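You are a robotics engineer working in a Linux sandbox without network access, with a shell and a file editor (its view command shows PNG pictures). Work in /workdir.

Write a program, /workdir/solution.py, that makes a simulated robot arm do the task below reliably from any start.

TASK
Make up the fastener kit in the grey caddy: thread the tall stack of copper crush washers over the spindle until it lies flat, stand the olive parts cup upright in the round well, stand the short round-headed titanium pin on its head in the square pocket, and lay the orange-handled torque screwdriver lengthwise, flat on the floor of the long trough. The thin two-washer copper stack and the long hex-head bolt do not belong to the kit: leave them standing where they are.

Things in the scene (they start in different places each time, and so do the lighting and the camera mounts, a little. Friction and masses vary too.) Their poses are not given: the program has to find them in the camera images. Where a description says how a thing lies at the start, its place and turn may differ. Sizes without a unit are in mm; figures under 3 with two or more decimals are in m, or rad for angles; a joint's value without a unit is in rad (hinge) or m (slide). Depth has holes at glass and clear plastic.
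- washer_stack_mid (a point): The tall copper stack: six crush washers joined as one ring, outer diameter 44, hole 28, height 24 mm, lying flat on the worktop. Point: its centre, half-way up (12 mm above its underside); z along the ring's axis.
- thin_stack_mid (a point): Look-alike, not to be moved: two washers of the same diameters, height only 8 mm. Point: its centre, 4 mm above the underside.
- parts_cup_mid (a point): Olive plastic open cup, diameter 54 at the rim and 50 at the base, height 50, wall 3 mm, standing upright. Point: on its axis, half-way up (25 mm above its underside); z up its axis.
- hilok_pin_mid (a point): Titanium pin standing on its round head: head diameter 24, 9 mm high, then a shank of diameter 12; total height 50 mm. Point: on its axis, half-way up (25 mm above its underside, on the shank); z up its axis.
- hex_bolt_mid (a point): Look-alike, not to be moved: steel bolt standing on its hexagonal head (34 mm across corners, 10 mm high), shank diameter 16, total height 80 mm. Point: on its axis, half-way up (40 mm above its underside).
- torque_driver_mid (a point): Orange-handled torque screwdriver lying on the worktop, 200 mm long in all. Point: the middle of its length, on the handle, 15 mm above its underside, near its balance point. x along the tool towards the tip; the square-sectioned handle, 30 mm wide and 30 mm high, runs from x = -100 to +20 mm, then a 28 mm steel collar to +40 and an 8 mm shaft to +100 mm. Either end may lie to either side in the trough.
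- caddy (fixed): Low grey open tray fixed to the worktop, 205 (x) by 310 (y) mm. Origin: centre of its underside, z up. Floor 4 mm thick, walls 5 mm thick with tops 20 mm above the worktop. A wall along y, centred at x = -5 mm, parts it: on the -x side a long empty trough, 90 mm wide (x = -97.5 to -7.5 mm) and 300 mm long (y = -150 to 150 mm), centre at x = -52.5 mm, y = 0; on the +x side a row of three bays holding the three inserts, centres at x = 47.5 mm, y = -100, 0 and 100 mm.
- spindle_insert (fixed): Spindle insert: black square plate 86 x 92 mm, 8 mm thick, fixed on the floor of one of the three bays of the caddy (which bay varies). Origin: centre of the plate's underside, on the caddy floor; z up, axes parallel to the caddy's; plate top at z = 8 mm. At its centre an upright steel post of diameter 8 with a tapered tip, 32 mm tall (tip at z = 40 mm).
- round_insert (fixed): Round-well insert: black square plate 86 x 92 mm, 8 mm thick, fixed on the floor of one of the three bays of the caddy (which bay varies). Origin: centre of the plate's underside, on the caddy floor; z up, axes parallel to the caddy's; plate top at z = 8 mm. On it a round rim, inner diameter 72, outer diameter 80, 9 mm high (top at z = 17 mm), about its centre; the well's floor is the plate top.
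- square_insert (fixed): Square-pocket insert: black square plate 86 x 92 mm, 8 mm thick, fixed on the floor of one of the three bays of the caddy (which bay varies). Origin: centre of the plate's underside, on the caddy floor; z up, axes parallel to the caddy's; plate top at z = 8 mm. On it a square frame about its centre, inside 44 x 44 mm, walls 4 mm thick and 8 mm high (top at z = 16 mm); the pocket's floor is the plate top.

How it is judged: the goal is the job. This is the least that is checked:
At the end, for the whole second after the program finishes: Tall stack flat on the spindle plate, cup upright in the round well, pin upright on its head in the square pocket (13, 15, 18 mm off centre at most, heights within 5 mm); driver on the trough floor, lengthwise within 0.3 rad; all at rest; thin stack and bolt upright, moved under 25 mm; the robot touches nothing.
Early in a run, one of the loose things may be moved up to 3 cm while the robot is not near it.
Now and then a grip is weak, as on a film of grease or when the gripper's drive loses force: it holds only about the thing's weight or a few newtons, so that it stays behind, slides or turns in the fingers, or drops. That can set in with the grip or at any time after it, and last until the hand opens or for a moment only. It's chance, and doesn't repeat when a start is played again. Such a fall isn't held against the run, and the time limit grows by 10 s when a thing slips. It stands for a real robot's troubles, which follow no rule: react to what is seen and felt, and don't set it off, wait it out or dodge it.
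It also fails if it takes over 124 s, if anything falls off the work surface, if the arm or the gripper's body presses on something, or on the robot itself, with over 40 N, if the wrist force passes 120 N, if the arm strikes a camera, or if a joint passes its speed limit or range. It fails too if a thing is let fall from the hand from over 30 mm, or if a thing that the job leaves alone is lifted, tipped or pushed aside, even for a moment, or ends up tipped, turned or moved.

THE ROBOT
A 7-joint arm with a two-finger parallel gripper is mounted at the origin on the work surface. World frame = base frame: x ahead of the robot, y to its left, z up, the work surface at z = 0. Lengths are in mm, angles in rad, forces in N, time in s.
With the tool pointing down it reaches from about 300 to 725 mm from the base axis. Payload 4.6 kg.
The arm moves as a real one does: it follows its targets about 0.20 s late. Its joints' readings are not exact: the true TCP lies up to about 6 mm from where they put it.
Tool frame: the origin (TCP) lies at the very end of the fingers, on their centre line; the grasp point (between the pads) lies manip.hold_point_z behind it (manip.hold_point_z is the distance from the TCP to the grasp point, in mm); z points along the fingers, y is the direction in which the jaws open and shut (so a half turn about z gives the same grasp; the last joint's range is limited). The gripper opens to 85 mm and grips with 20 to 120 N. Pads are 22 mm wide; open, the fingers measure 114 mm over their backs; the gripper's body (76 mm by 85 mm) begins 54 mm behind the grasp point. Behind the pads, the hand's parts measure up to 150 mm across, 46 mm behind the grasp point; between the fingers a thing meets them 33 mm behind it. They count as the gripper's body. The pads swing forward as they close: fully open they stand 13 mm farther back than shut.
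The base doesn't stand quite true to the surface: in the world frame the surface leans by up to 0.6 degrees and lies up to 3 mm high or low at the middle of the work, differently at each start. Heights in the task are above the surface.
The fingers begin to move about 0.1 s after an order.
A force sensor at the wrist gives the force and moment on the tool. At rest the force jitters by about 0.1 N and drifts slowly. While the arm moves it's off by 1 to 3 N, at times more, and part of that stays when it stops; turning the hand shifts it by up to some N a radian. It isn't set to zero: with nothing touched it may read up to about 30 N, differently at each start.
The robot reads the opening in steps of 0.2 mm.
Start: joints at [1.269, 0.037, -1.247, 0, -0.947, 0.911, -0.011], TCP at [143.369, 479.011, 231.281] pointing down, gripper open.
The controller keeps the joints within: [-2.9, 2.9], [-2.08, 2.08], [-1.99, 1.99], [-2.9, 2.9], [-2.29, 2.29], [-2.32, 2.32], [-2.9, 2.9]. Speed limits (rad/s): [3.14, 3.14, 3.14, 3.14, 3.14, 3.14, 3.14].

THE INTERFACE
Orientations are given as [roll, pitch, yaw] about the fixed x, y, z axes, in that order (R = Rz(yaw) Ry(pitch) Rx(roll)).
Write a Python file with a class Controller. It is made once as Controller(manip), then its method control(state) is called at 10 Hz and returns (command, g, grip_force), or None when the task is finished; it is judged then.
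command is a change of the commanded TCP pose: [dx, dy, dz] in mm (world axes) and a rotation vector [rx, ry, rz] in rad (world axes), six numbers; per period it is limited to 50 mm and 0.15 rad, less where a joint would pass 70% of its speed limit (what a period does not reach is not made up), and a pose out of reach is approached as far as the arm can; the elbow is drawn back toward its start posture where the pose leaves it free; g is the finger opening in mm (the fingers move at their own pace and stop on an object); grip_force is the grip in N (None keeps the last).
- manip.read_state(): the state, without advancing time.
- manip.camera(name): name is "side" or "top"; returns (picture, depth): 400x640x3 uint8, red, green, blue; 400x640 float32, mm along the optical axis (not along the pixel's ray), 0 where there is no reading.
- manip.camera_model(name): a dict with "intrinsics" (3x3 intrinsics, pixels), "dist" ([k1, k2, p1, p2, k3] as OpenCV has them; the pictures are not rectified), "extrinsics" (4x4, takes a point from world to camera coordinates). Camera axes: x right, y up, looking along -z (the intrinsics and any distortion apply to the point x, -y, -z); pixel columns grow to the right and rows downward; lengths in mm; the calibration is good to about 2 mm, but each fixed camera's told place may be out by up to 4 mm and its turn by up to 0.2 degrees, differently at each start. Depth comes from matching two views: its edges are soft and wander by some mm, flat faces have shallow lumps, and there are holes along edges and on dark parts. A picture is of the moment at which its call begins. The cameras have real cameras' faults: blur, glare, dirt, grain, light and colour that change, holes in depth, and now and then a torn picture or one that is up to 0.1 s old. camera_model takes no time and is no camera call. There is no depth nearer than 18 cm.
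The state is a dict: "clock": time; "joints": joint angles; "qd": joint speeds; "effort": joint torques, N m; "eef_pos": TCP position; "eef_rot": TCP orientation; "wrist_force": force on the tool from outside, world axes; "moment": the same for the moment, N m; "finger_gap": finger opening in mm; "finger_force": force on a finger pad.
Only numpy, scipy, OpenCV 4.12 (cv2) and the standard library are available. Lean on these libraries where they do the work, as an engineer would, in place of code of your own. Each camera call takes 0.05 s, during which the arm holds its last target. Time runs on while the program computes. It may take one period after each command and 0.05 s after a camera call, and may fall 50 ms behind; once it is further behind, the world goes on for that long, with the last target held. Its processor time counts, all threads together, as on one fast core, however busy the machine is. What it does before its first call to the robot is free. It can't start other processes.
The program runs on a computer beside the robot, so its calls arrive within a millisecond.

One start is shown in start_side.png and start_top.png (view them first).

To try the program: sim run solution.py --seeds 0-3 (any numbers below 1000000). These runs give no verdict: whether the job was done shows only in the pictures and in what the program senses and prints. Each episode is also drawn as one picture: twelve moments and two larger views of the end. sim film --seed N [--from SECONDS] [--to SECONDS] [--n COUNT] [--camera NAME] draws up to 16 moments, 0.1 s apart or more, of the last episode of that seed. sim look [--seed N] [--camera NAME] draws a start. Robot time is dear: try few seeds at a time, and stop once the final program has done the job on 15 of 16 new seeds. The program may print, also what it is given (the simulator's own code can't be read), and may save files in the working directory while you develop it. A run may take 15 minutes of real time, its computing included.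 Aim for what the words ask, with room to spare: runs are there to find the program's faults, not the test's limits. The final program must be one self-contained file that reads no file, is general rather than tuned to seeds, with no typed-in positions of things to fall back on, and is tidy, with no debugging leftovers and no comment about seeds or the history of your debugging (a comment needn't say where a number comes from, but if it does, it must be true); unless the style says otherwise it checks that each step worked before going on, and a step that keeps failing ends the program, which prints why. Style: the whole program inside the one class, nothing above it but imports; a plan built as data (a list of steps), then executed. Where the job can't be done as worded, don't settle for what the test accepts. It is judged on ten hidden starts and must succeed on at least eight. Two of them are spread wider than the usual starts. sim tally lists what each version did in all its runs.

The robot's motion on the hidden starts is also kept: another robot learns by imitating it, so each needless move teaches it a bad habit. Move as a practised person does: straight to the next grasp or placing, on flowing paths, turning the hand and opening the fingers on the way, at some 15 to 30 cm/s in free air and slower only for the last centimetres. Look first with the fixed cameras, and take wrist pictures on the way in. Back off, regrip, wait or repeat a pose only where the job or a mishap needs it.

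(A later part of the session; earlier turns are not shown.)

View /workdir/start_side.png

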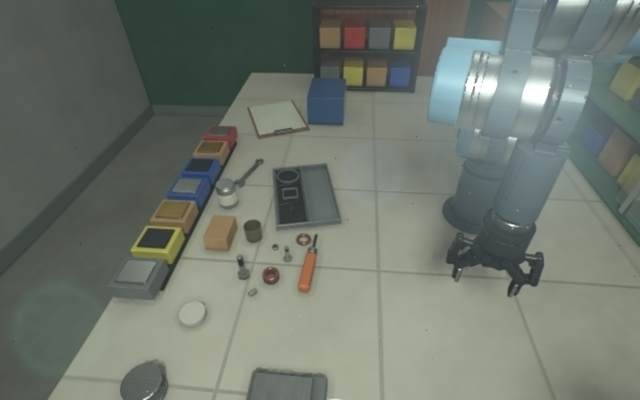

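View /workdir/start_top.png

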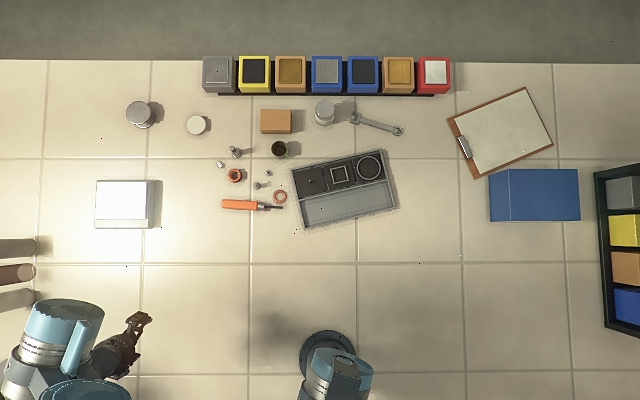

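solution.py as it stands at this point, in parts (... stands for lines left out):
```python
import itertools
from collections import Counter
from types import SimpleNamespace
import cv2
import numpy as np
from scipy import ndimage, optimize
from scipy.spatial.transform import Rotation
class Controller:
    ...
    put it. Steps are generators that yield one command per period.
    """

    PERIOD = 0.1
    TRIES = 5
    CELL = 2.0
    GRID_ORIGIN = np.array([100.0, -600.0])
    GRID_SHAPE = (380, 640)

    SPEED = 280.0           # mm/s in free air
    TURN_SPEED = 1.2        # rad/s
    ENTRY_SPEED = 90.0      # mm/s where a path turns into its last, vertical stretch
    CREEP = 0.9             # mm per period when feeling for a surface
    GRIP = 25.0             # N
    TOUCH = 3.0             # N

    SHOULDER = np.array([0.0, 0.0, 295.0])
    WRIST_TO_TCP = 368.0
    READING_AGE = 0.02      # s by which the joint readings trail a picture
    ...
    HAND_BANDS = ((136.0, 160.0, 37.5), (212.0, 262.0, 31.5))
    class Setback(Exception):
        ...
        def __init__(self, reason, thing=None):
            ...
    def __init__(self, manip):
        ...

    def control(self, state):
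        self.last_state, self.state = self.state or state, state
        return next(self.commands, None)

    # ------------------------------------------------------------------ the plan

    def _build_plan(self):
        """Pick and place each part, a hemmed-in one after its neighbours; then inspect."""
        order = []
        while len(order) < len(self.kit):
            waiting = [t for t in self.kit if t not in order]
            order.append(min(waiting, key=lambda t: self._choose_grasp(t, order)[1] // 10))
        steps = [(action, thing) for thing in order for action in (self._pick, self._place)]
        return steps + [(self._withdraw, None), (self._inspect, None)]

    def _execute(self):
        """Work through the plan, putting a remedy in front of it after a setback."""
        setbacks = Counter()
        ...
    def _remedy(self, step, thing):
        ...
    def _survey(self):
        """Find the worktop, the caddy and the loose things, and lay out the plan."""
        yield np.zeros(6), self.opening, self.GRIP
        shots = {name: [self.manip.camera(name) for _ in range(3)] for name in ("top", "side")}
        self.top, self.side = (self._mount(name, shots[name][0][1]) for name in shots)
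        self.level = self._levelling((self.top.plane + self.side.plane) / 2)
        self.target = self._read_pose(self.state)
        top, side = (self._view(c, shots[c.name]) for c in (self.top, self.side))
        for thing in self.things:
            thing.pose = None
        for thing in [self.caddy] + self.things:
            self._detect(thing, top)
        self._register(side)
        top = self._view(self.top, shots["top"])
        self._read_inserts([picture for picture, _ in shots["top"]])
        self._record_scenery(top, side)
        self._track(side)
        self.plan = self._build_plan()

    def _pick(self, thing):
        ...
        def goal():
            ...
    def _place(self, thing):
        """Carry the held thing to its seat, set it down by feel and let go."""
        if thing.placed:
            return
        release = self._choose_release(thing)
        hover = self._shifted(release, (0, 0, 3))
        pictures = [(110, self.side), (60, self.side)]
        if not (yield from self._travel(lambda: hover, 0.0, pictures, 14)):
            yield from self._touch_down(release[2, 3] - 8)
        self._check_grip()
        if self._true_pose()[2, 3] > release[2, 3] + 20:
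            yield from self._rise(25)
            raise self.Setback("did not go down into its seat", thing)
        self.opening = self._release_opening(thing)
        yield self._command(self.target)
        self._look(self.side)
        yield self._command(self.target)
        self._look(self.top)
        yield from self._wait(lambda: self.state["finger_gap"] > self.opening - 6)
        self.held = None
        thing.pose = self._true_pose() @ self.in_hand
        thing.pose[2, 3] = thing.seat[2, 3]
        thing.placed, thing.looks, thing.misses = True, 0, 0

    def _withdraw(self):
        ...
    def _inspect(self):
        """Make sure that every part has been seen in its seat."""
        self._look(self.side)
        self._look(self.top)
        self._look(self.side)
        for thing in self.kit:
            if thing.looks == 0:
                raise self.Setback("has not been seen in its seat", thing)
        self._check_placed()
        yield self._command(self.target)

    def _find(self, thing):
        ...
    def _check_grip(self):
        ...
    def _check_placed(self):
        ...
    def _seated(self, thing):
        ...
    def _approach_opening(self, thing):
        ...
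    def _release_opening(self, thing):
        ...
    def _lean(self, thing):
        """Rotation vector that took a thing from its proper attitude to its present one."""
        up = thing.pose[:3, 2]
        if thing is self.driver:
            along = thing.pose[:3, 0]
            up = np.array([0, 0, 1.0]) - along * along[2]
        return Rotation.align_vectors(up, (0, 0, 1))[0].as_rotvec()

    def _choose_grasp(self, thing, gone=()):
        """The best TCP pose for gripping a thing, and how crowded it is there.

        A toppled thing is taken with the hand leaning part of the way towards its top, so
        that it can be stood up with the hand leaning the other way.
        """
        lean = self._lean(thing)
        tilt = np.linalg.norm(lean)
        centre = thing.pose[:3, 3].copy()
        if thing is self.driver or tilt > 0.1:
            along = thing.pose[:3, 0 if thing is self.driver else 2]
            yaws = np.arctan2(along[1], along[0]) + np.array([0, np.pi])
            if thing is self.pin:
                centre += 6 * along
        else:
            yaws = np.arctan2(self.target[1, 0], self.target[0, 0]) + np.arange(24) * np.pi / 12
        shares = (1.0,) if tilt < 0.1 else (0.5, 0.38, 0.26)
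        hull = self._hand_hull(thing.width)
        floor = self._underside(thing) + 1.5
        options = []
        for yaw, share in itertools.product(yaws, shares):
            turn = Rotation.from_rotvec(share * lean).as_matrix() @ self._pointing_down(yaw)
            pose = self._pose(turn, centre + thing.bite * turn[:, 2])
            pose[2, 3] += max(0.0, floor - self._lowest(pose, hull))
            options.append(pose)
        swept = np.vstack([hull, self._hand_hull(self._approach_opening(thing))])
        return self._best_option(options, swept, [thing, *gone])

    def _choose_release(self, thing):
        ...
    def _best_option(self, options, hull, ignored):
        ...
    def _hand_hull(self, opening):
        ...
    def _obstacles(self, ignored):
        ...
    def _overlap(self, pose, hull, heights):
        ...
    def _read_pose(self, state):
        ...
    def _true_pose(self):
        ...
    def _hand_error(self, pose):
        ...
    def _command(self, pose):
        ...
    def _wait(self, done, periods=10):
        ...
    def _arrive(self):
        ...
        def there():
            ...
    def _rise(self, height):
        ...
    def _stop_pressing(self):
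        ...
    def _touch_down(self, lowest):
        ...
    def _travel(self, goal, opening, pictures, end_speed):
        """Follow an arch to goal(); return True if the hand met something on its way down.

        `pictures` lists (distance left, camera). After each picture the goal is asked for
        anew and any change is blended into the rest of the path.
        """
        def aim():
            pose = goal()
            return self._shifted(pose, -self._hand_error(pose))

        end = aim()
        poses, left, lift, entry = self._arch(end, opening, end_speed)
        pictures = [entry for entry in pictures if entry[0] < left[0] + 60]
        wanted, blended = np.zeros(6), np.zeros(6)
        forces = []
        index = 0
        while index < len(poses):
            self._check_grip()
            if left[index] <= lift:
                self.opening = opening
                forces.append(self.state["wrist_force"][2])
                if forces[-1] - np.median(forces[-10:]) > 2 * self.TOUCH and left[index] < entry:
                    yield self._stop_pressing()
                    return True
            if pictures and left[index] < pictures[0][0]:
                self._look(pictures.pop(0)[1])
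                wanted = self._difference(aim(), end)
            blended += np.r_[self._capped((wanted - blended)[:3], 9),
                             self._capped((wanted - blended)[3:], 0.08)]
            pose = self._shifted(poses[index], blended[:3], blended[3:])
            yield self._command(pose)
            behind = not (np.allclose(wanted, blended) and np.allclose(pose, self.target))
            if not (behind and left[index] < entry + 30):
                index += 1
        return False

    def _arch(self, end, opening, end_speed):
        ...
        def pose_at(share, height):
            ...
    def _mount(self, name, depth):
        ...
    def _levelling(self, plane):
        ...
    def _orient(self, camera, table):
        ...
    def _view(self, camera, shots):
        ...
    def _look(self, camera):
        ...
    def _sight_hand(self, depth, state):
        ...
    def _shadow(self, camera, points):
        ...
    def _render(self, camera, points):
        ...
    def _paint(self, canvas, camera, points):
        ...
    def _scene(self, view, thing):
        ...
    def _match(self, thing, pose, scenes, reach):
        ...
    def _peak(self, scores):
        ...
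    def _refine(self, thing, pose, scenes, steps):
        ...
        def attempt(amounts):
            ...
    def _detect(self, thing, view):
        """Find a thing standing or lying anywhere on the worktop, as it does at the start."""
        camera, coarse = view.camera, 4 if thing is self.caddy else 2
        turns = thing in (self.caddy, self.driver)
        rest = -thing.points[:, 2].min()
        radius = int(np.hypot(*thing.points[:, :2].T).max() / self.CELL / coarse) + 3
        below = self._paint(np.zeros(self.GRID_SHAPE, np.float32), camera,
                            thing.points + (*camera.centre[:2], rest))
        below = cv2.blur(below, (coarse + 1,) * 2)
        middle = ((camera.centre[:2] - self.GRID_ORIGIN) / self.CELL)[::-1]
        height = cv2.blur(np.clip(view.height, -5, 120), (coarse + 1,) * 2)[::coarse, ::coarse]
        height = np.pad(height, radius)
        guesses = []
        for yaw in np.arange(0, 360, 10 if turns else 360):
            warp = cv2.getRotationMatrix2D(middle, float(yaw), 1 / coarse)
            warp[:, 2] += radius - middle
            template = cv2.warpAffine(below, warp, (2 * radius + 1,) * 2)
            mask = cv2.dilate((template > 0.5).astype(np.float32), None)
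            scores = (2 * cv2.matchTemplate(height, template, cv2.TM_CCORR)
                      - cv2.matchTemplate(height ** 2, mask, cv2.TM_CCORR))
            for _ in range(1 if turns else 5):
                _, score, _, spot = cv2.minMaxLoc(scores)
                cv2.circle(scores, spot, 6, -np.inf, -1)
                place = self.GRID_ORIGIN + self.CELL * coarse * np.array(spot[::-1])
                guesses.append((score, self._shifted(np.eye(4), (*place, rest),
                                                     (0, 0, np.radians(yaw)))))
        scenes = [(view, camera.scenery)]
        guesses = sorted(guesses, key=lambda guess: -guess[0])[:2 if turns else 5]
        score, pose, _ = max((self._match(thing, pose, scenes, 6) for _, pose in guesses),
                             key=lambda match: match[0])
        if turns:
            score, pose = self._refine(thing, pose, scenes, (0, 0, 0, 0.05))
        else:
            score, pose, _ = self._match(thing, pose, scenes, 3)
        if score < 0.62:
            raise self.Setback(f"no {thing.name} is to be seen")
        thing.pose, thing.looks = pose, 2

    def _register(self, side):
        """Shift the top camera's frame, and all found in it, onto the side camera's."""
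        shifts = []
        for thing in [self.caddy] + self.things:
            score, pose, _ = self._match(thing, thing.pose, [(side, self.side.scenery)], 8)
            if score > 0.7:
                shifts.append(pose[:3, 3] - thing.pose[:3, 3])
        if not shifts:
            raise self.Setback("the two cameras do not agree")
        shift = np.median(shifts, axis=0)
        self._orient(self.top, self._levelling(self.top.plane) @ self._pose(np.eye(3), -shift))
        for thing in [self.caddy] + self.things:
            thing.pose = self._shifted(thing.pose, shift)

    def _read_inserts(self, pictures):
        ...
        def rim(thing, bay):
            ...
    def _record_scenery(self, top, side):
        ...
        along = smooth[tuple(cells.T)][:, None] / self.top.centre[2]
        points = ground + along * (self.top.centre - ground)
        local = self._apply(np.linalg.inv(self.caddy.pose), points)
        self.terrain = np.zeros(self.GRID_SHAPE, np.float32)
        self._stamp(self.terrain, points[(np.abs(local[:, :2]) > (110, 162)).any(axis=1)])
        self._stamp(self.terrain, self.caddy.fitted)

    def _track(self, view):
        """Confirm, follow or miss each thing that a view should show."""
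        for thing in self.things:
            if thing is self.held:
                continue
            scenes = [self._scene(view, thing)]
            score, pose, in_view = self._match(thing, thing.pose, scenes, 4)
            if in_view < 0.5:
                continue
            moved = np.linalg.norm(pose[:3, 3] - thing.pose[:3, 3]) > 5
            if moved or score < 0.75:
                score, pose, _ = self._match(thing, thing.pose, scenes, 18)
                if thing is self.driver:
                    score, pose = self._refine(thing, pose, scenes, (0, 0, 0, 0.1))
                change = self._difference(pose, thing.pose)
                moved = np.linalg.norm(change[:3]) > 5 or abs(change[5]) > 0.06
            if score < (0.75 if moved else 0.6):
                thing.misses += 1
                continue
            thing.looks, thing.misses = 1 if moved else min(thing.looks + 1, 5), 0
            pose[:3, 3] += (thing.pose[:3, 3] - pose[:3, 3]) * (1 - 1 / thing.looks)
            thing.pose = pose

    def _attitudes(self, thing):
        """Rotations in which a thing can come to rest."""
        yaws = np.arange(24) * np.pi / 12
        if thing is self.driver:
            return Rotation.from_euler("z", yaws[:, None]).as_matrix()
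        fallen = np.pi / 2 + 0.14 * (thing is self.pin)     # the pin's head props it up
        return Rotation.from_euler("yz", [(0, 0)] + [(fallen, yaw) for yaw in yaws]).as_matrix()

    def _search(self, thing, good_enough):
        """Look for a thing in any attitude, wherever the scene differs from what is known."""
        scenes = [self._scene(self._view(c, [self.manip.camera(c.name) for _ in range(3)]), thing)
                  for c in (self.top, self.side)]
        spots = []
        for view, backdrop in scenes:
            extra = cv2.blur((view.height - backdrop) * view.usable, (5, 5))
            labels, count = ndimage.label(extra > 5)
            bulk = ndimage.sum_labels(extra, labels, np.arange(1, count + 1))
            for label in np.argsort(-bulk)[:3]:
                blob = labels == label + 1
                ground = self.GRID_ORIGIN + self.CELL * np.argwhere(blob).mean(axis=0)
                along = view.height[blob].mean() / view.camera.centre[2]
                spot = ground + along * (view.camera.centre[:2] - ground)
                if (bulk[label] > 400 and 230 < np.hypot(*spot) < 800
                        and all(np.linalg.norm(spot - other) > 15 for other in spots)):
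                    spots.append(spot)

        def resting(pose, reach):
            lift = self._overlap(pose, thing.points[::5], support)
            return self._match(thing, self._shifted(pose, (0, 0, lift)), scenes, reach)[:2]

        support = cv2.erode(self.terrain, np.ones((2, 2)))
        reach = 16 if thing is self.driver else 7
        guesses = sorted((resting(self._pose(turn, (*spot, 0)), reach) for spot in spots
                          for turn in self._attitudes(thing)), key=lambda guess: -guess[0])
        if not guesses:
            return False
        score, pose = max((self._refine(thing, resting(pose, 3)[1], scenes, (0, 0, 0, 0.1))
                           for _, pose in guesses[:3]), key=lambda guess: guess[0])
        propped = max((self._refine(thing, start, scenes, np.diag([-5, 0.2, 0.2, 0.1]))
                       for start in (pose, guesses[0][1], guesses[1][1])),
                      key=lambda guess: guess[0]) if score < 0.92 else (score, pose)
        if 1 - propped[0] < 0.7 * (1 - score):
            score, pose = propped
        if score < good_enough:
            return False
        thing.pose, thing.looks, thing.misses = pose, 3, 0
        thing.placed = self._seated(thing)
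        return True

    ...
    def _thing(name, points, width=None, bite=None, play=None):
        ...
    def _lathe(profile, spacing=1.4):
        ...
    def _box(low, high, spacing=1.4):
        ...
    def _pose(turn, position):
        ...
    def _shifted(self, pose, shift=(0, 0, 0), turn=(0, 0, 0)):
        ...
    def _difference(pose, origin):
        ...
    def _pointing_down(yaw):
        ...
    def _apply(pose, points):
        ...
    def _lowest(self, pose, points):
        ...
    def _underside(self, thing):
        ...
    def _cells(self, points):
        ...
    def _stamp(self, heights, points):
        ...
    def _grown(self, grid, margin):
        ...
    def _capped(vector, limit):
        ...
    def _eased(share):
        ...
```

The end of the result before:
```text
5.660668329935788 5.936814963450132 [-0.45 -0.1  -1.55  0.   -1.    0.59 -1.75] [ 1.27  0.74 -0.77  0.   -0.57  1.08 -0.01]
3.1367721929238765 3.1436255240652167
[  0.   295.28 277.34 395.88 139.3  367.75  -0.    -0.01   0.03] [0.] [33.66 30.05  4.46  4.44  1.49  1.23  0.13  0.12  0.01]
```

```bash
cd /workdir; cat > ed.py <<'E'
def sub(*pairs):
    s=open('/workdir/solution.py').read()
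    for a,b in zip(pairs[::2],pairs[1::2]):
        assert s.count(a)==1,(s.count(a),a)
        s=s.replace(a,b)
    open('/workdir/solution.py','w').write(s)
def method(name,text):
    import re
    s=open('/workdir/solution.py').read()
    i=s.index('    def %s('%name);m=re.search(r'\n\n    (def |# ---|@)',s[i:])
    open('/workdir/solution.py','w').write(s[:i]+text.strip('\n')+s[i+m.start():])
E
python3 - <<'E'
from ed import *
method('_track','''
    def _track(self, view):
        """Confirm, follow or miss each thing that a view should show."""
        name = view.camera.name
        for thing in self.things:
            if thing is self.held:
                continue
            earlier = thing.fixes.get(name)
            expected = np.mean(earlier, axis=0) if earlier else thing.pose[:2, 3]

            def moved(pose):
                return (np.linalg.norm(pose[:2, 3] - expected) > (4.5 if earlier else 9)
                        or abs(self._difference(pose, thing.pose)[5]) > 0.07)

            scenes = [self._scene(view, thing)]
            score, pose, in_view = self._match(thing, thing.pose, scenes, 6)
            if in_view < 0.5:
                continue
            if moved(pose) or score < 0.75:
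                score, pose, _ = self._match(thing, thing.pose, scenes, 18)
                if thing is self.driver:
                    score, pose = self._refine(thing, pose, scenes, (0, 0, 0, 0.1))
            if score < (0.7 if moved(pose) else 0.55):
                thing.misses += 1
                continue
            if moved(pose):
                thing.fixes = {}
            thing.fixes.setdefault(name, []).append(pose[:2, 3].copy())
            pose[:2, 3] = np.average([np.mean(fixes, axis=0) for fixes in thing.fixes.values()],
                                     weights=[self.TRUST[camera] for camera in thing.fixes], axis=0)
            thing.pose, thing.misses = pose, 0
''')
method('_build_plan','''
    def _build_plan(self):
        """Pick and place each part, a hemmed-in one after its neighbours; then inspect."""
        order = sorted(self.kit, key=lambda thing: self._choose_grasp(thing)[1] // 10)
        steps = [(action, thing) for thing in order for action in (self._pick, self._place)]
        return steps + [(self._withdraw, None), (self._inspect, None)]
''')
sub('def _choose_grasp(self, thing, gone=()):','def _choose_grasp(self, thing):','[thing, *gone]','[thing]',
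'    GRID_SHAPE = (380, 640)\n','''    GRID_SHAPE = (380, 640)
    TRUST = {"top": (1.0, 1.0), "side": (1.0, 0.35)}    # weight of a camera's x and y
''',
'thing.placed, thing.looks, thing.misses = True, 0, 0','thing.placed, thing.fixes, thing.misses = True, {}, 0',
'if thing.looks == 0:','if not thing.fixes:',
'''        else:
            score, pose, _ = self._match(thing, pose, scenes, 3)
''','''        score, pose, _ = self._match(thing, pose, scenes, 4)
''',
'thing.pose, thing.looks = pose, 2','thing.pose = pose',
'''            thing.pose = self._shifted(thing.pose, shift)
''','''            thing.pose = self._shifted(thing.pose, shift)
            thing.fixes = {"top": [thing.pose[:2, 3].copy()]}
''',
'thing.pose, thing.looks, thing.misses = pose, 3, 0','''thing.pose, thing.misses = pose, 0
        thing.fixes = {name: [pose[:2, 3].copy()] for name in self.TRUST}''',
'looks=0','fixes={}',
'''        shots = {name: [self.manip.camera(name) for _ in range(3)] for name in ("top", "side")}''','''        shots = {name: [self.manip.camera(name) for _ in range(3)] for name in self.TRUST}''',
'[entry for entry in pictures if entry[0] < left[0] + 60]','[picture for picture in pictures if picture[0] < left[0] + 60]')
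E
cat > devtail.py <<'E'

import pickle, traceback
Base=Controller
FAULT=None
class Controller(Base):
    def __init__(s,m):
        np.set_printoptions(precision=1,suppress=True,linewidth=200)
        s.log=[];s.pics=[];s.ev=[];s.stepname='';s.flag=0
        class W:
            hold_point_z=m.hold_point_z
            camera_model=staticmethod(m.camera_model);read_state=staticmethod(m.read_state)
            def camera(_,n):
                r=m.camera(n);s.pics.append((n,s.state,r,s.stepname));return r
        super().__init__(W())
    def control(s,st):
        try: r=super().control(st)
        except Exception: traceback.print_exc();print(traceback.format_exc());r=None
        if r is not None and FAULT: r=FAULT(s,r)
        s.log.append(dict(st,tgt=None if s.target is None else s.target[:3,3].copy(),pos=s._read_pose(st)[:3,3],g=s.opening,step=s.stepname))
        weak=s.held is not None and s.stepname.startswith('place') and s.opening==0 and st['finger_force']<15
        if weak and not s.flag: print('%.1f WEAK'%st['clock'],s.stepname,'%.1f %.1f'%(st['finger_force'],st['finger_gap']),s.log[-1]['pos'])
        s.flag=weak
        if r is None:
            k=int(abs(s.manip.camera_model('top')['extrinsics'][0][3])*1000)
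            print('file',k,'final',*[(t.name,(np.linalg.inv(t.seat)@t.pose)[:3,3].round(1).tolist()) for t in s.kit if t.seat is not None])
            pickle.dump(dict(log=s.log,pics=s.pics,ev=s.ev,top_m=s.manip.camera_model('top'),side_m=s.manip.camera_model('side'),caddy=s.caddy.pose,end=[s.manip.camera('side') for i in range(3)]),open('/workdir/data/r%d.pkl'%k,'wb'))
        return r
    def _pick(s,t):
        s.stepname='pick '+t.name;p=t.pose[:2,3].copy();yield from super()._pick(t)
        if s.held and VERB: print('%.1f'%s.state['clock'],s.stepname,t.pose[:3,3],'inhand',s.in_hand[:3,3],'gap %.1f'%s.state['finger_gap'],'err',s._hand_error(s.target))
    def _place(s,t):
        s.stepname='place '+t.name;yield from super()._place(t)
    def _touch_down(s,low):
        yield from super()._touch_down(low)
        dz=s.target[2,3]-low-8
        if VERB or abs(dz)>3: print('%.1f'%s.state['clock'],s.stepname,'touch dz %.1f'%dz,'err',s._hand_error(s.target))
    def _find(s,t):
        s.stepname='find '+t.name;yield from super()._find(t)
    def _search(s,t,*a):
        s.ev.append(('search',len(s.pics),t.name,a,s.state,[(x.pose.copy(),x.placed) for x in s.things],list(s.sightings)))
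        r=super()._search(t,*a);print('  search',t.name,r,t.pose[:3,3],(t.pose[:3,0 if t is s.driver else 2]).round(2).tolist());return r
    def _track(s,v):
        b=[(t.pose[:2,3].copy(),t.misses) for t in s.things];super()._track(v)
        for t,(p,m) in zip(s.things,b):
            if np.linalg.norm(t.pose[:2,3]-p)>4.5: print('%.1f'%s.state['clock'],v.camera.name,'JUMP',t.name,t.pose[:2,3]-p,'placed' if t.placed else '')
            if t.misses>m and m<3: print('%.1f'%s.state['clock'],v.camera.name,'miss',t.name)
    def _sight_hand(s,d,st):
        n=len(s.sightings);super()._sight_hand(d,st)
        s.ev.append(('sight',st['clock'],(st['eef_pos']-s.last_state['eef_pos'])/max(.1,st['clock']-s.last_state['clock']),s.sightings[-1] if len(s.sightings)>n else None))
VERB=1
E
cat solution.py devtail.py > dev.py; time sim run dev.py --seeds 0-2
```

```text
seed 0: stopped at 33.86 s: the program stopped with an error, or used up its computing time (33.86 s, 0.46 s of it while the program computed)
  peaks (forces smoothed over 0.04 s; joint_speed as a share of its limit): {'wrist_N': 19.96, 'joint_speed': 0.31}
  printed:
    Traceback (most recent call last):
      File "/workdir/dev.py", line 982, in control
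        pickle.dump(dict(log=s.log,pics=s.pics,ev=s.ev,top_m=s.manip.camera_model('top'),side_m=s.manip.camera_model('side'),caddy=s.caddy.pose,end=[s.manip.camera('side') for i in range(3)]),open('/workdir/data/r%d.pkl'%k,'wb'))
        ~~~~~~~~~~~^^^^^^^^^^^^^^^^^^^^^^^^^^^^^^^^^^^^^^^^^^^^^^^^^^^^^^^^^^^^^^^^^^^^^^^^^^^^^^^^^^^^^^^^^^^^^^^^^^^^^^^^^^^^^^^^^^^^^^^^^^^^^^^^^^^^^^^^^^^^^^^^^^^^^^^^^^^^^^^^^^^^^^^^^^^^^^^^^^^^^^^^^^^^^^^^^^^^^^^^^^^^^^^^^^
    OSError: [Errno 27] File too large
    2.6 side JUMP bolt [ 1.3 -6.9] 
    2.9 side JUMP bolt [-0.4  5.2] 
    4.0 side JUMP cup [ 8.9 16.9] 
    4.0 side JUMP bolt [-1.9  4.2] 
    4.3 pick driver [408.6 174.9  15. ] inhand [ 3.1  0.  -6. ] gap 29.7 err [-0.3  1.3  0. ]
    7.7 place driver touch dz 0.6 err [0.9 3.3 0. ]
    9.8 side JUMP driver [-5.9  4. ] placed
    12.1 pick cup [668.5 273.2  25. ] inhand [-0.2  0.  -7. ] gap 53.3 err [-0.2 -0.6  0. ]
    15.7 place cup touch dz 1.7 err [1.9 0.3 0. ]
    17.1 side JUMP cup [ 2.4 -7.5] placed
    19.0 side JUMP cup [-5.2  6.8] placed
    19.3 pick washer stack [492.4 171.2  12. ] inhand [ 0.3  0.  -5. ] gap 43.2 err [-0.3 -0.1  0. ]
    23.1 place washer stack touch dz 0.7 err [ 1.3 -0.9  0. ]
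    25.9 side JUMP washer stack [1.3 6.5] placed
    27.5 top JUMP washer stack [-0.8 -5.6] placed
    27.7 pick pin [606.2 330.5  25. ] inhand [-0.3  0.  -7. ] gap 10.9 err [-0.9 -0.8  0. ]
    32.2 place pin touch dz 1.2 err [0.5 0.3 0. ]
    33.7 s: the kit is complete.
    file 14637 final ('driver', [-0.2, 1.7, 0.0]) ('cup', [-0.7, -2.9, 0.0]) ('washer stack', [-1.9, -0.5, 0.0]) ('pin', [-1.6, -0.3, 0.0])
seed 1: stopped at 30.52 s: the program stopped with an error, or used up its computing time (30.52 s, 0.53 s of it while the program computed)
  peaks (forces smoothed over 0.04 s; joint_speed as a share of its limit): {'wrist_N': 33.01, 'joint_speed': 0.44}
  printed:
    Traceback (most recent call last):
      File "/workdir/dev.py", line 982, in control
        pickle.dump(dict(log=s.log,pics=s.pics,ev=s.ev,top_m=s.manip.camera_model('top'),side_m=s.manip.camera_model('side'),caddy=s.caddy.pose,end=[s.manip.camera('side') for i in range(3)]),open('/workdir/data/r%d.pkl'%k,'wb'))
        ~~~~~~~~~~~^^^^^^^^^^^^^^^^^^^^^^^^^^^^^^^^^^^^^^^^^^^^^^^^^^^^^^^^^^^^^^^^^^^^^^^^^^^^^^^^^^^^^^^^^^^^^^^^^^^^^^^^^^^^^^^^^^^^^^^^^^^^^^^^^^^^^^^^^^^^^^^^^^^^^^^^^^^^^^^^^^^^^^^^^^^^^^^^^^^^^^^^^^^^^^^^^^^^^^^^^^^^^^^^^^
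    OSError: [Errno 27] File too large
    4.3 pick driver [515.  335.9  15. ] inhand [ 4.5  0.  -6. ] gap 29.5 err [ 2.1 -2.3  0. ]
    6.3 side JUMP washer stack [ -7.5 -18.5] 
    7.9 place driver touch dz 1.4 err [2.2 0.1 0. ]
    9.9 side JUMP driver [6.1 3.8] placed
    10.3 side JUMP driver [-2.4 -4.4] placed
    11.6 pick cup [463.1 231.7  25. ] inhand [-0.3  0.  -7. ] gap 53.6 err [ 2.2 -2.6  0. ]
    15.0 place cup touch dz 0.8 err [-1.6 -2.5  0. ]
    18.5 pick washer stack [595.2 123.3  12. ] inhand [ 0.1  0.  -5. ] gap 43.0 err [ 2.  -3.4  0. ]
    21.4 place washer stack touch dz 1.1 err [ 0.7 -3.3  0. ]
    23.2 top JUMP washer stack [3.6 3.2] placed
    25.2 pick pin [470.8 404.3  25. ] inhand [-0.4  0.  -7. ] gap 11.1 err [ 1.9 -2.5  0. ]
    27.1 side miss washer stack
    28.8 place pin touch dz 1.1 err [ 0.4 -3.7  0. ]
    30.4 s: the kit is complete.
    file 32733 final ('driver', [-3.6, 0.5, 0.0]) ('cup', [2.5, -1.3, 0.0]) ('washer stack', [3.7, 1.6, 0.0]) ('pin', [2.0, 2.1, 0.0])
seed 2: stopped at 31.53 s: the program stopped with an error, or used up its computing time (31.53 s, 0.53 s of it while the program computed)
  peaks (forces smoothed over 0.04 s; joint_speed as a share of its limit): {'wrist_N': 23.87, 'joint_speed': 0.47}
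  printed:
    Traceback (most recent call last):
      File "/workdir/dev.py", line 982, in control
        pickle.dump(dict(log=s.log,pics=s.pics,ev=s.ev,top_m=s.manip.camera_model('top'),side_m=s.manip.camera_model('side'),caddy=s.caddy.pose,end=[s.manip.camera('side') for i in range(3)]),open('/workdir/data/r%d.pkl'%k,'wb'))
        ~~~~~~~~~~~^^^^^^^^^^^^^^^^^^^^^^^^^^^^^^^^^^^^^^^^^^^^^^^^^^^^^^^^^^^^^^^^^^^^^^^^^^^^^^^^^^^^^^^^^^^^^^^^^^^^^^^^^^^^^^^^^^^^^^^^^^^^^^^^^^^^^^^^^^^^^^^^^^^^^^^^^^^^^^^^^^^^^^^^^^^^^^^^^^^^^^^^^^^^^^^^^^^^^^^^^^^^^^^^^^
    OSError: [Errno 27] File too large
    1.8 side JUMP pin [ 9.8 29.8] 
    4.1 pick driver [327.8 338.2  15. ] inhand [ 0.7  0.  -6. ] gap 29.5 err [4.  4.6 0. ]
    7.7 place driver touch dz 0.5 err [4.2 8.5 0. ]
    12.4 pick cup [575.1 413.9  25. ] inhand [-0.5  0.  -7. ] gap 52.0 err [3.6 2.8 0. ]
    16.9 place cup touch dz 1.7 err [4.4 5.4 0. ]
    18.3 side JUMP cup [ 3.4 -3.5] placed
    20.5 pick washer stack [629.   45.6  12. ] inhand [-1.5  0.  -5. ] gap 42.1 err [4.5 4.5 0. ]
    21.7 side JUMP cup [1.8 6.2] placed
    23.5 place washer stack touch dz 1.5 err [3.7 4.9 0. ]
    25.4 side JUMP cup [-2.5 -4.3] placed
    26.8 side JUMP pin [ 2.3 -5.9] 
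    27.1 pick pin [551.1 142.   25. ] inhand [-6.1  0.  -7. ] gap 10.9 err [4.  3.6 0. ]
    29.8 place pin touch dz 0.6 err [3.9 4.3 0. ]
    31.1 side JUMP pin [4.5 6.8] placed
    31.4 s: the kit is complete.
    file 4297 final ('driver', [-3.1, -1.0, 0.0]) ('cup', [2.2, -4.1, 0.0]) ('washer stack', [0.3, -1.5, 0.0]) ('pin', [3.1, 6.3, 0.0])
seed 0 drawn, picture: /workdir/pics/film_10_0.png
seed 1 drawn, picture: /workdir/pics/film_10_1.png
seed 2 drawn, picture: /workdir/pics/film_10_2.png
3 run

real	1m31.402s
user	0m0.036s
sys	0m0.019s
```

View /workdir/pics/film_10_2.png

```bash
cd /workdir; ls -la data; rm data/r*.pkl; df -h . | tail -1
```

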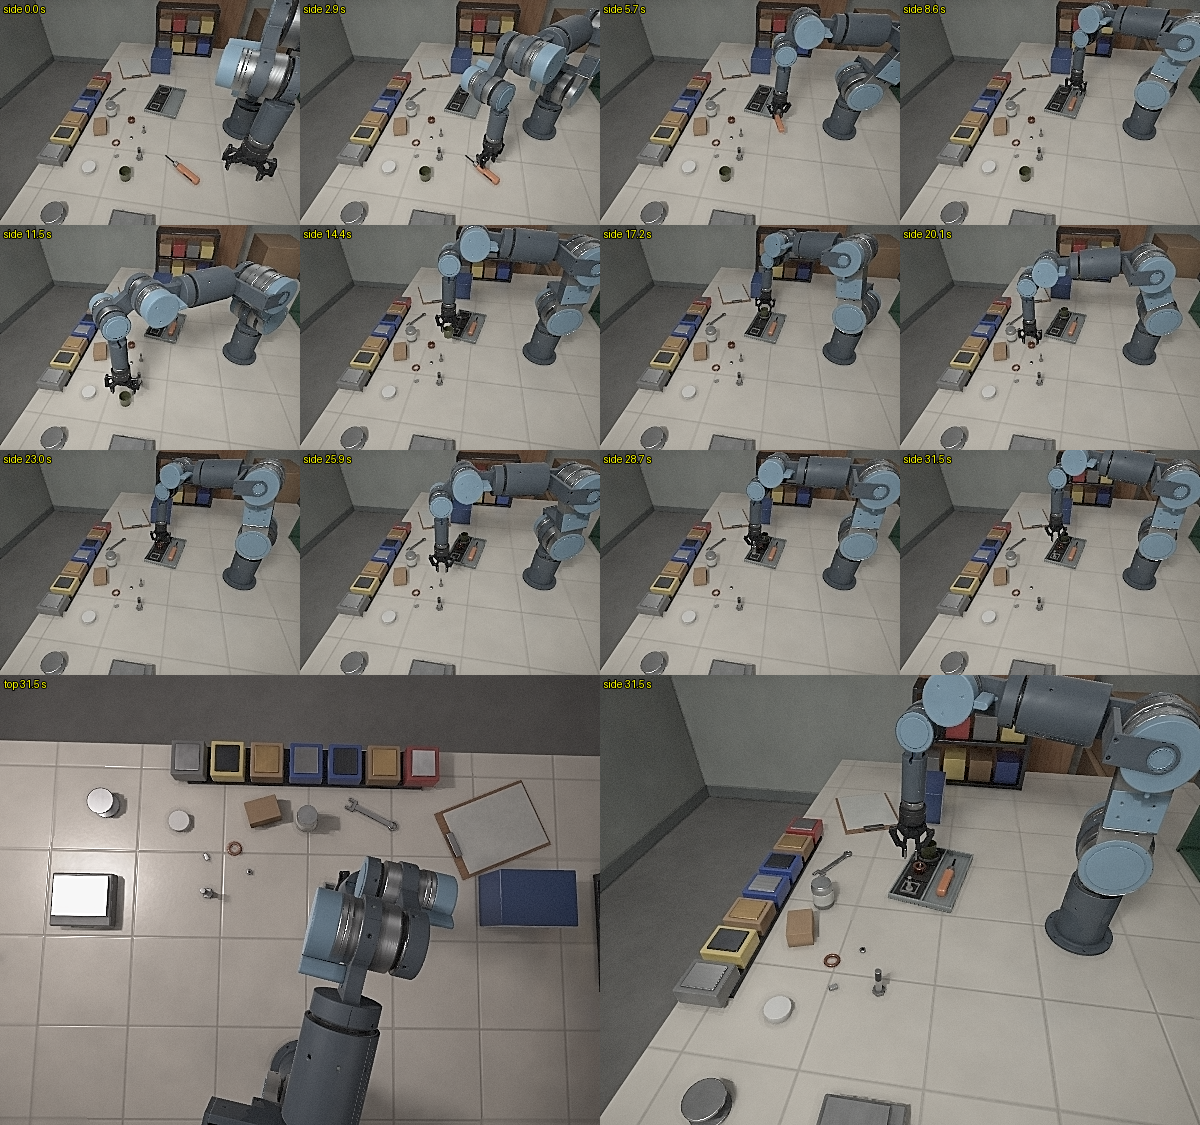

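```text
total 357780
drwxr-xr-x 2 agent agent     4096 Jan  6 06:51 .
drwxr-xr-x 4 agent agent     4096 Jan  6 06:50 ..
-rw-r--r-- 1 agent agent 35982815 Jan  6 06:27 exp1.pkl
-rw-r--r-- 1 agent agent 67108864 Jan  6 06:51 r14637.pkl
-rw-r--r-- 1 agent agent 67108864 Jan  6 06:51 r32733.pkl
-rw-r--r-- 1 agent agent 67108864 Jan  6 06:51 r4297.pkl
-rw-r--r-- 1 agent agent 21506723 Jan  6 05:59 s0.pkl
-rw-r--r-- 1 agent agent 21506723 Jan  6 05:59 s1.pkl
-rw-r--r-- 1 agent agent 21506723 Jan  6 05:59 s2.pkl
-rw-r--r-- 1 agent agent 21506723 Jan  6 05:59 s3.pkl
-rw-r--r-- 1 agent agent 21506723 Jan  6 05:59 s4.pkl
-rw-r--r-- 1 agent agent 21506723 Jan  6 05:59 s5.pkl
/dev/vda        252G  2.0G   80G   3% /
```

```bash
cd /workdir; python3 - <<'E'
from ed import *
sub('''                return (np.linalg.norm(pose[:2, 3] - expected) > (4.5 if earlier else 9)
''','''                return (np.linalg.norm((pose[:2, 3] - expected) / self.SCATTER[name]) > 4.5
''',
'    TRUST = {"top": (1.0, 1.0), "side": (1.0, 0.35)}    # weight of a camera\'s x and y\n',
'    SCATTER = {"top": (1.3, 1.3), "side": (1.5, 2.6)}    # of each camera\'s fixes in x and y\n',
'''            pose[:2, 3] = np.average([np.mean(fixes, axis=0) for fixes in thing.fixes.values()],
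                                     weights=[self.TRUST[camera] for camera in thing.fixes], axis=0)
''','''            pose[:2, 3] = np.average(
                [np.median(fixes[-8:], axis=0) for fixes in thing.fixes.values()], axis=0,
                weights=[np.power(self.SCATTER[camera], -2.0) for camera in thing.fixes])
''','np.mean(earlier, axis=0) if','np.median(earlier, axis=0) if',
'range(3)] for name in self.TRUST}','range(3)] for name in ("top", "side")}','for name in self.TRUST}','for name in self.SCATTER}')
s=open('devtail.py').read()
s=s.replace("pics=s.pics,","pics=[(n,st,(cv2.imencode('.jpg',im,[1,95])[1],np.clip(d*10,0,65000).astype(np.uint16)),k_) for n,st,(im,d),k_ in s.pics[:105]],")
s=s.replace("VERB=1","""    def _match(s,t,p,sc,reach):
        r=super()._match(t,p,sc,reach)
        if reach==6 and len(sc)==1: s.ev.append(('match',s.state['clock'],t.name,sc[0][0].camera.name,t.placed,r[0],r[1][:2,3].copy(),r[2]))
        return r
VERB=0""")
open('devtail.py','w').write(s)
E
cat solution.py devtail.py > dev.py; time sim run dev.py --seeds 3-8
```

```text
seed 3: ran (31.97 s, 0.47 s of it while the program computed)
  peaks (forces smoothed over 0.04 s; joint_speed as a share of its limit): {'wrist_N': 23.01, 'joint_speed': 0.47}
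  printed:
    6.2 side JUMP washer stack [-19.2   1.8] 
    9.3 side JUMP driver [-0.5 -5.9] placed
    30.4 s: the kit is complete.
    file 27710 final ('driver', [-3.4, -1.4, 0.0]) ('cup', [-0.6, -0.6, 0.0]) ('washer stack', [2.2, -1.1, 0.0]) ('pin', [4.2, -1.5, 0.0])
seed 4: ran (35.11 s, 0.51 s of it while the program computed)
  peaks (forces smoothed over 0.04 s; joint_speed as a share of its limit): {'wrist_N': 25.22, 'joint_speed': 0.42}
  printed:
    6.0 side JUMP washer stack [-10.4  17.6] 
    10.1 top JUMP driver [3.8 2.6] placed
    30.4 side miss washer stack
    33.6 s: the kit is complete.
    file 26846 final ('driver', [-2.8, -2.1, 0.0]) ('cup', [2.1, 0.6, 0.0]) ('washer stack', [2.4, 1.5, 0.0]) ('pin', [2.1, -2.7, 0.0])
seed 5: ran (36.03 s, 0.72 s of it while the program computed)
  peaks (forces smoothed over 0.04 s; joint_speed as a share of its limit): {'wrist_N': 32.76, 'joint_speed': 0.48}
  printed:
    3.8 side JUMP cup [ 21.4 -15.8] 
    11.4 WEAK place cup 3.6 54.4 [697.8  85.8  19.5]
    11.8 s: the cup slipped out of the fingers; trying again.
      search cup True [696.5  82.7  25. ] [0.0, 0.0, 1.0]
    23.4 side miss cup
    33.2 top JUMP driver [-0.3 -7.9] placed
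    34.3 side JUMP driver [ 1.9 11.7] placed
    34.3 top JUMP driver [ -3.3 -11.7] placed
    34.5 s: the kit is complete.
    file 21547 final ('driver', [-9.6, -2.4, 0.0]) ('cup', [1.8, 2.3, 0.0]) ('washer stack', [2.5, -0.9, 0.0]) ('pin', [2.9, -0.7, 0.0])
seed 6: ran (33.77 s, 0.38 s of it while the program computed)
  peaks (forces smoothed over 0.04 s; joint_speed as a share of its limit): {'wrist_N': 19.44, 'joint_speed': 0.27}
  printed:
    5.5 side JUMP washer stack [-16.   -9.6] 
    8.7 side JUMP driver [-3.4 -5.5] placed
    32.3 s: the kit is complete.
    file 6326 final ('driver', [-3.0, -3.0, 0.0]) ('cup', [0.9, -1.7, 0.0]) ('washer stack', [1.8, -0.1, 0.0]) ('pin', [3.4, -1.9, 0.0])
seed 7: ran (37.63 s, 0.72 s of it while the program computed)
  peaks (forces smoothed over 0.04 s; joint_speed as a share of its limit): {'wrist_N': 20.19, 'joint_speed': 0.33}
  printed:
    12.3 WEAK place cup 4.7 52.3 [575.9 230.5  19.7]
    12.6 s: the cup slipped out of the fingers; trying again.
      search cup True [577.7 232.   25. ] [0.0, 0.0, 1.0]
    24.4 side miss cup
    36.1 s: the kit is complete.
    file 22644 final ('driver', [-3.7, -3.3, 0.0]) ('cup', [-0.9, -1.4, 0.0]) ('washer stack', [1.5, 0.5, 0.0]) ('pin', [3.5, 1.6, 0.0])
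seed 8: ran (37.53 s, 0.72 s of it while the program computed)
  peaks (forces smoothed over 0.04 s; joint_speed as a share of its limit): {'wrist_N': 19.61, 'joint_speed': 0.36}
  printed:
    0.1 s: no bolt is to be seen; trying again.
    2.4 side JUMP washer stack [17.6  3.6] 
    8.1 place driver touch dz 3.8 err [-1.3 -0.9  0. ]
    18.2 top JUMP cup [3.7 4.7] placed
    20.9 s: the washer stack slipped out of the fingers; trying again.
      search washer stack True [596.2 232.9  12. ] [0.0, 0.0, 1.0]
    36.0 s: the kit is complete.
    file 9609 final ('driver', [-2.4, -0.9, 0.0]) ('cup', [1.2, -0.7, 0.0]) ('washer stack', [1.8, -1.9, 0.0]) ('pin', [2.3, -0.5, 0.0])
seed 3 drawn, picture: /workdir/pics/film_16_3.png
seed 4 drawn, picture: /workdir/pics/film_16_4.png
seed 5 drawn, picture: /workdir/pics/film_16_5.png
seed 6 drawn, picture: /workdir/pics/film_16_6.png
seed 7 drawn, picture: /workdir/pics/film_16_7.png
seed 8 drawn, picture: /workdir/pics/film_16_8.png
6 run

real	2m53.727s
user	0m0.028s
sys	0m0.017s
```

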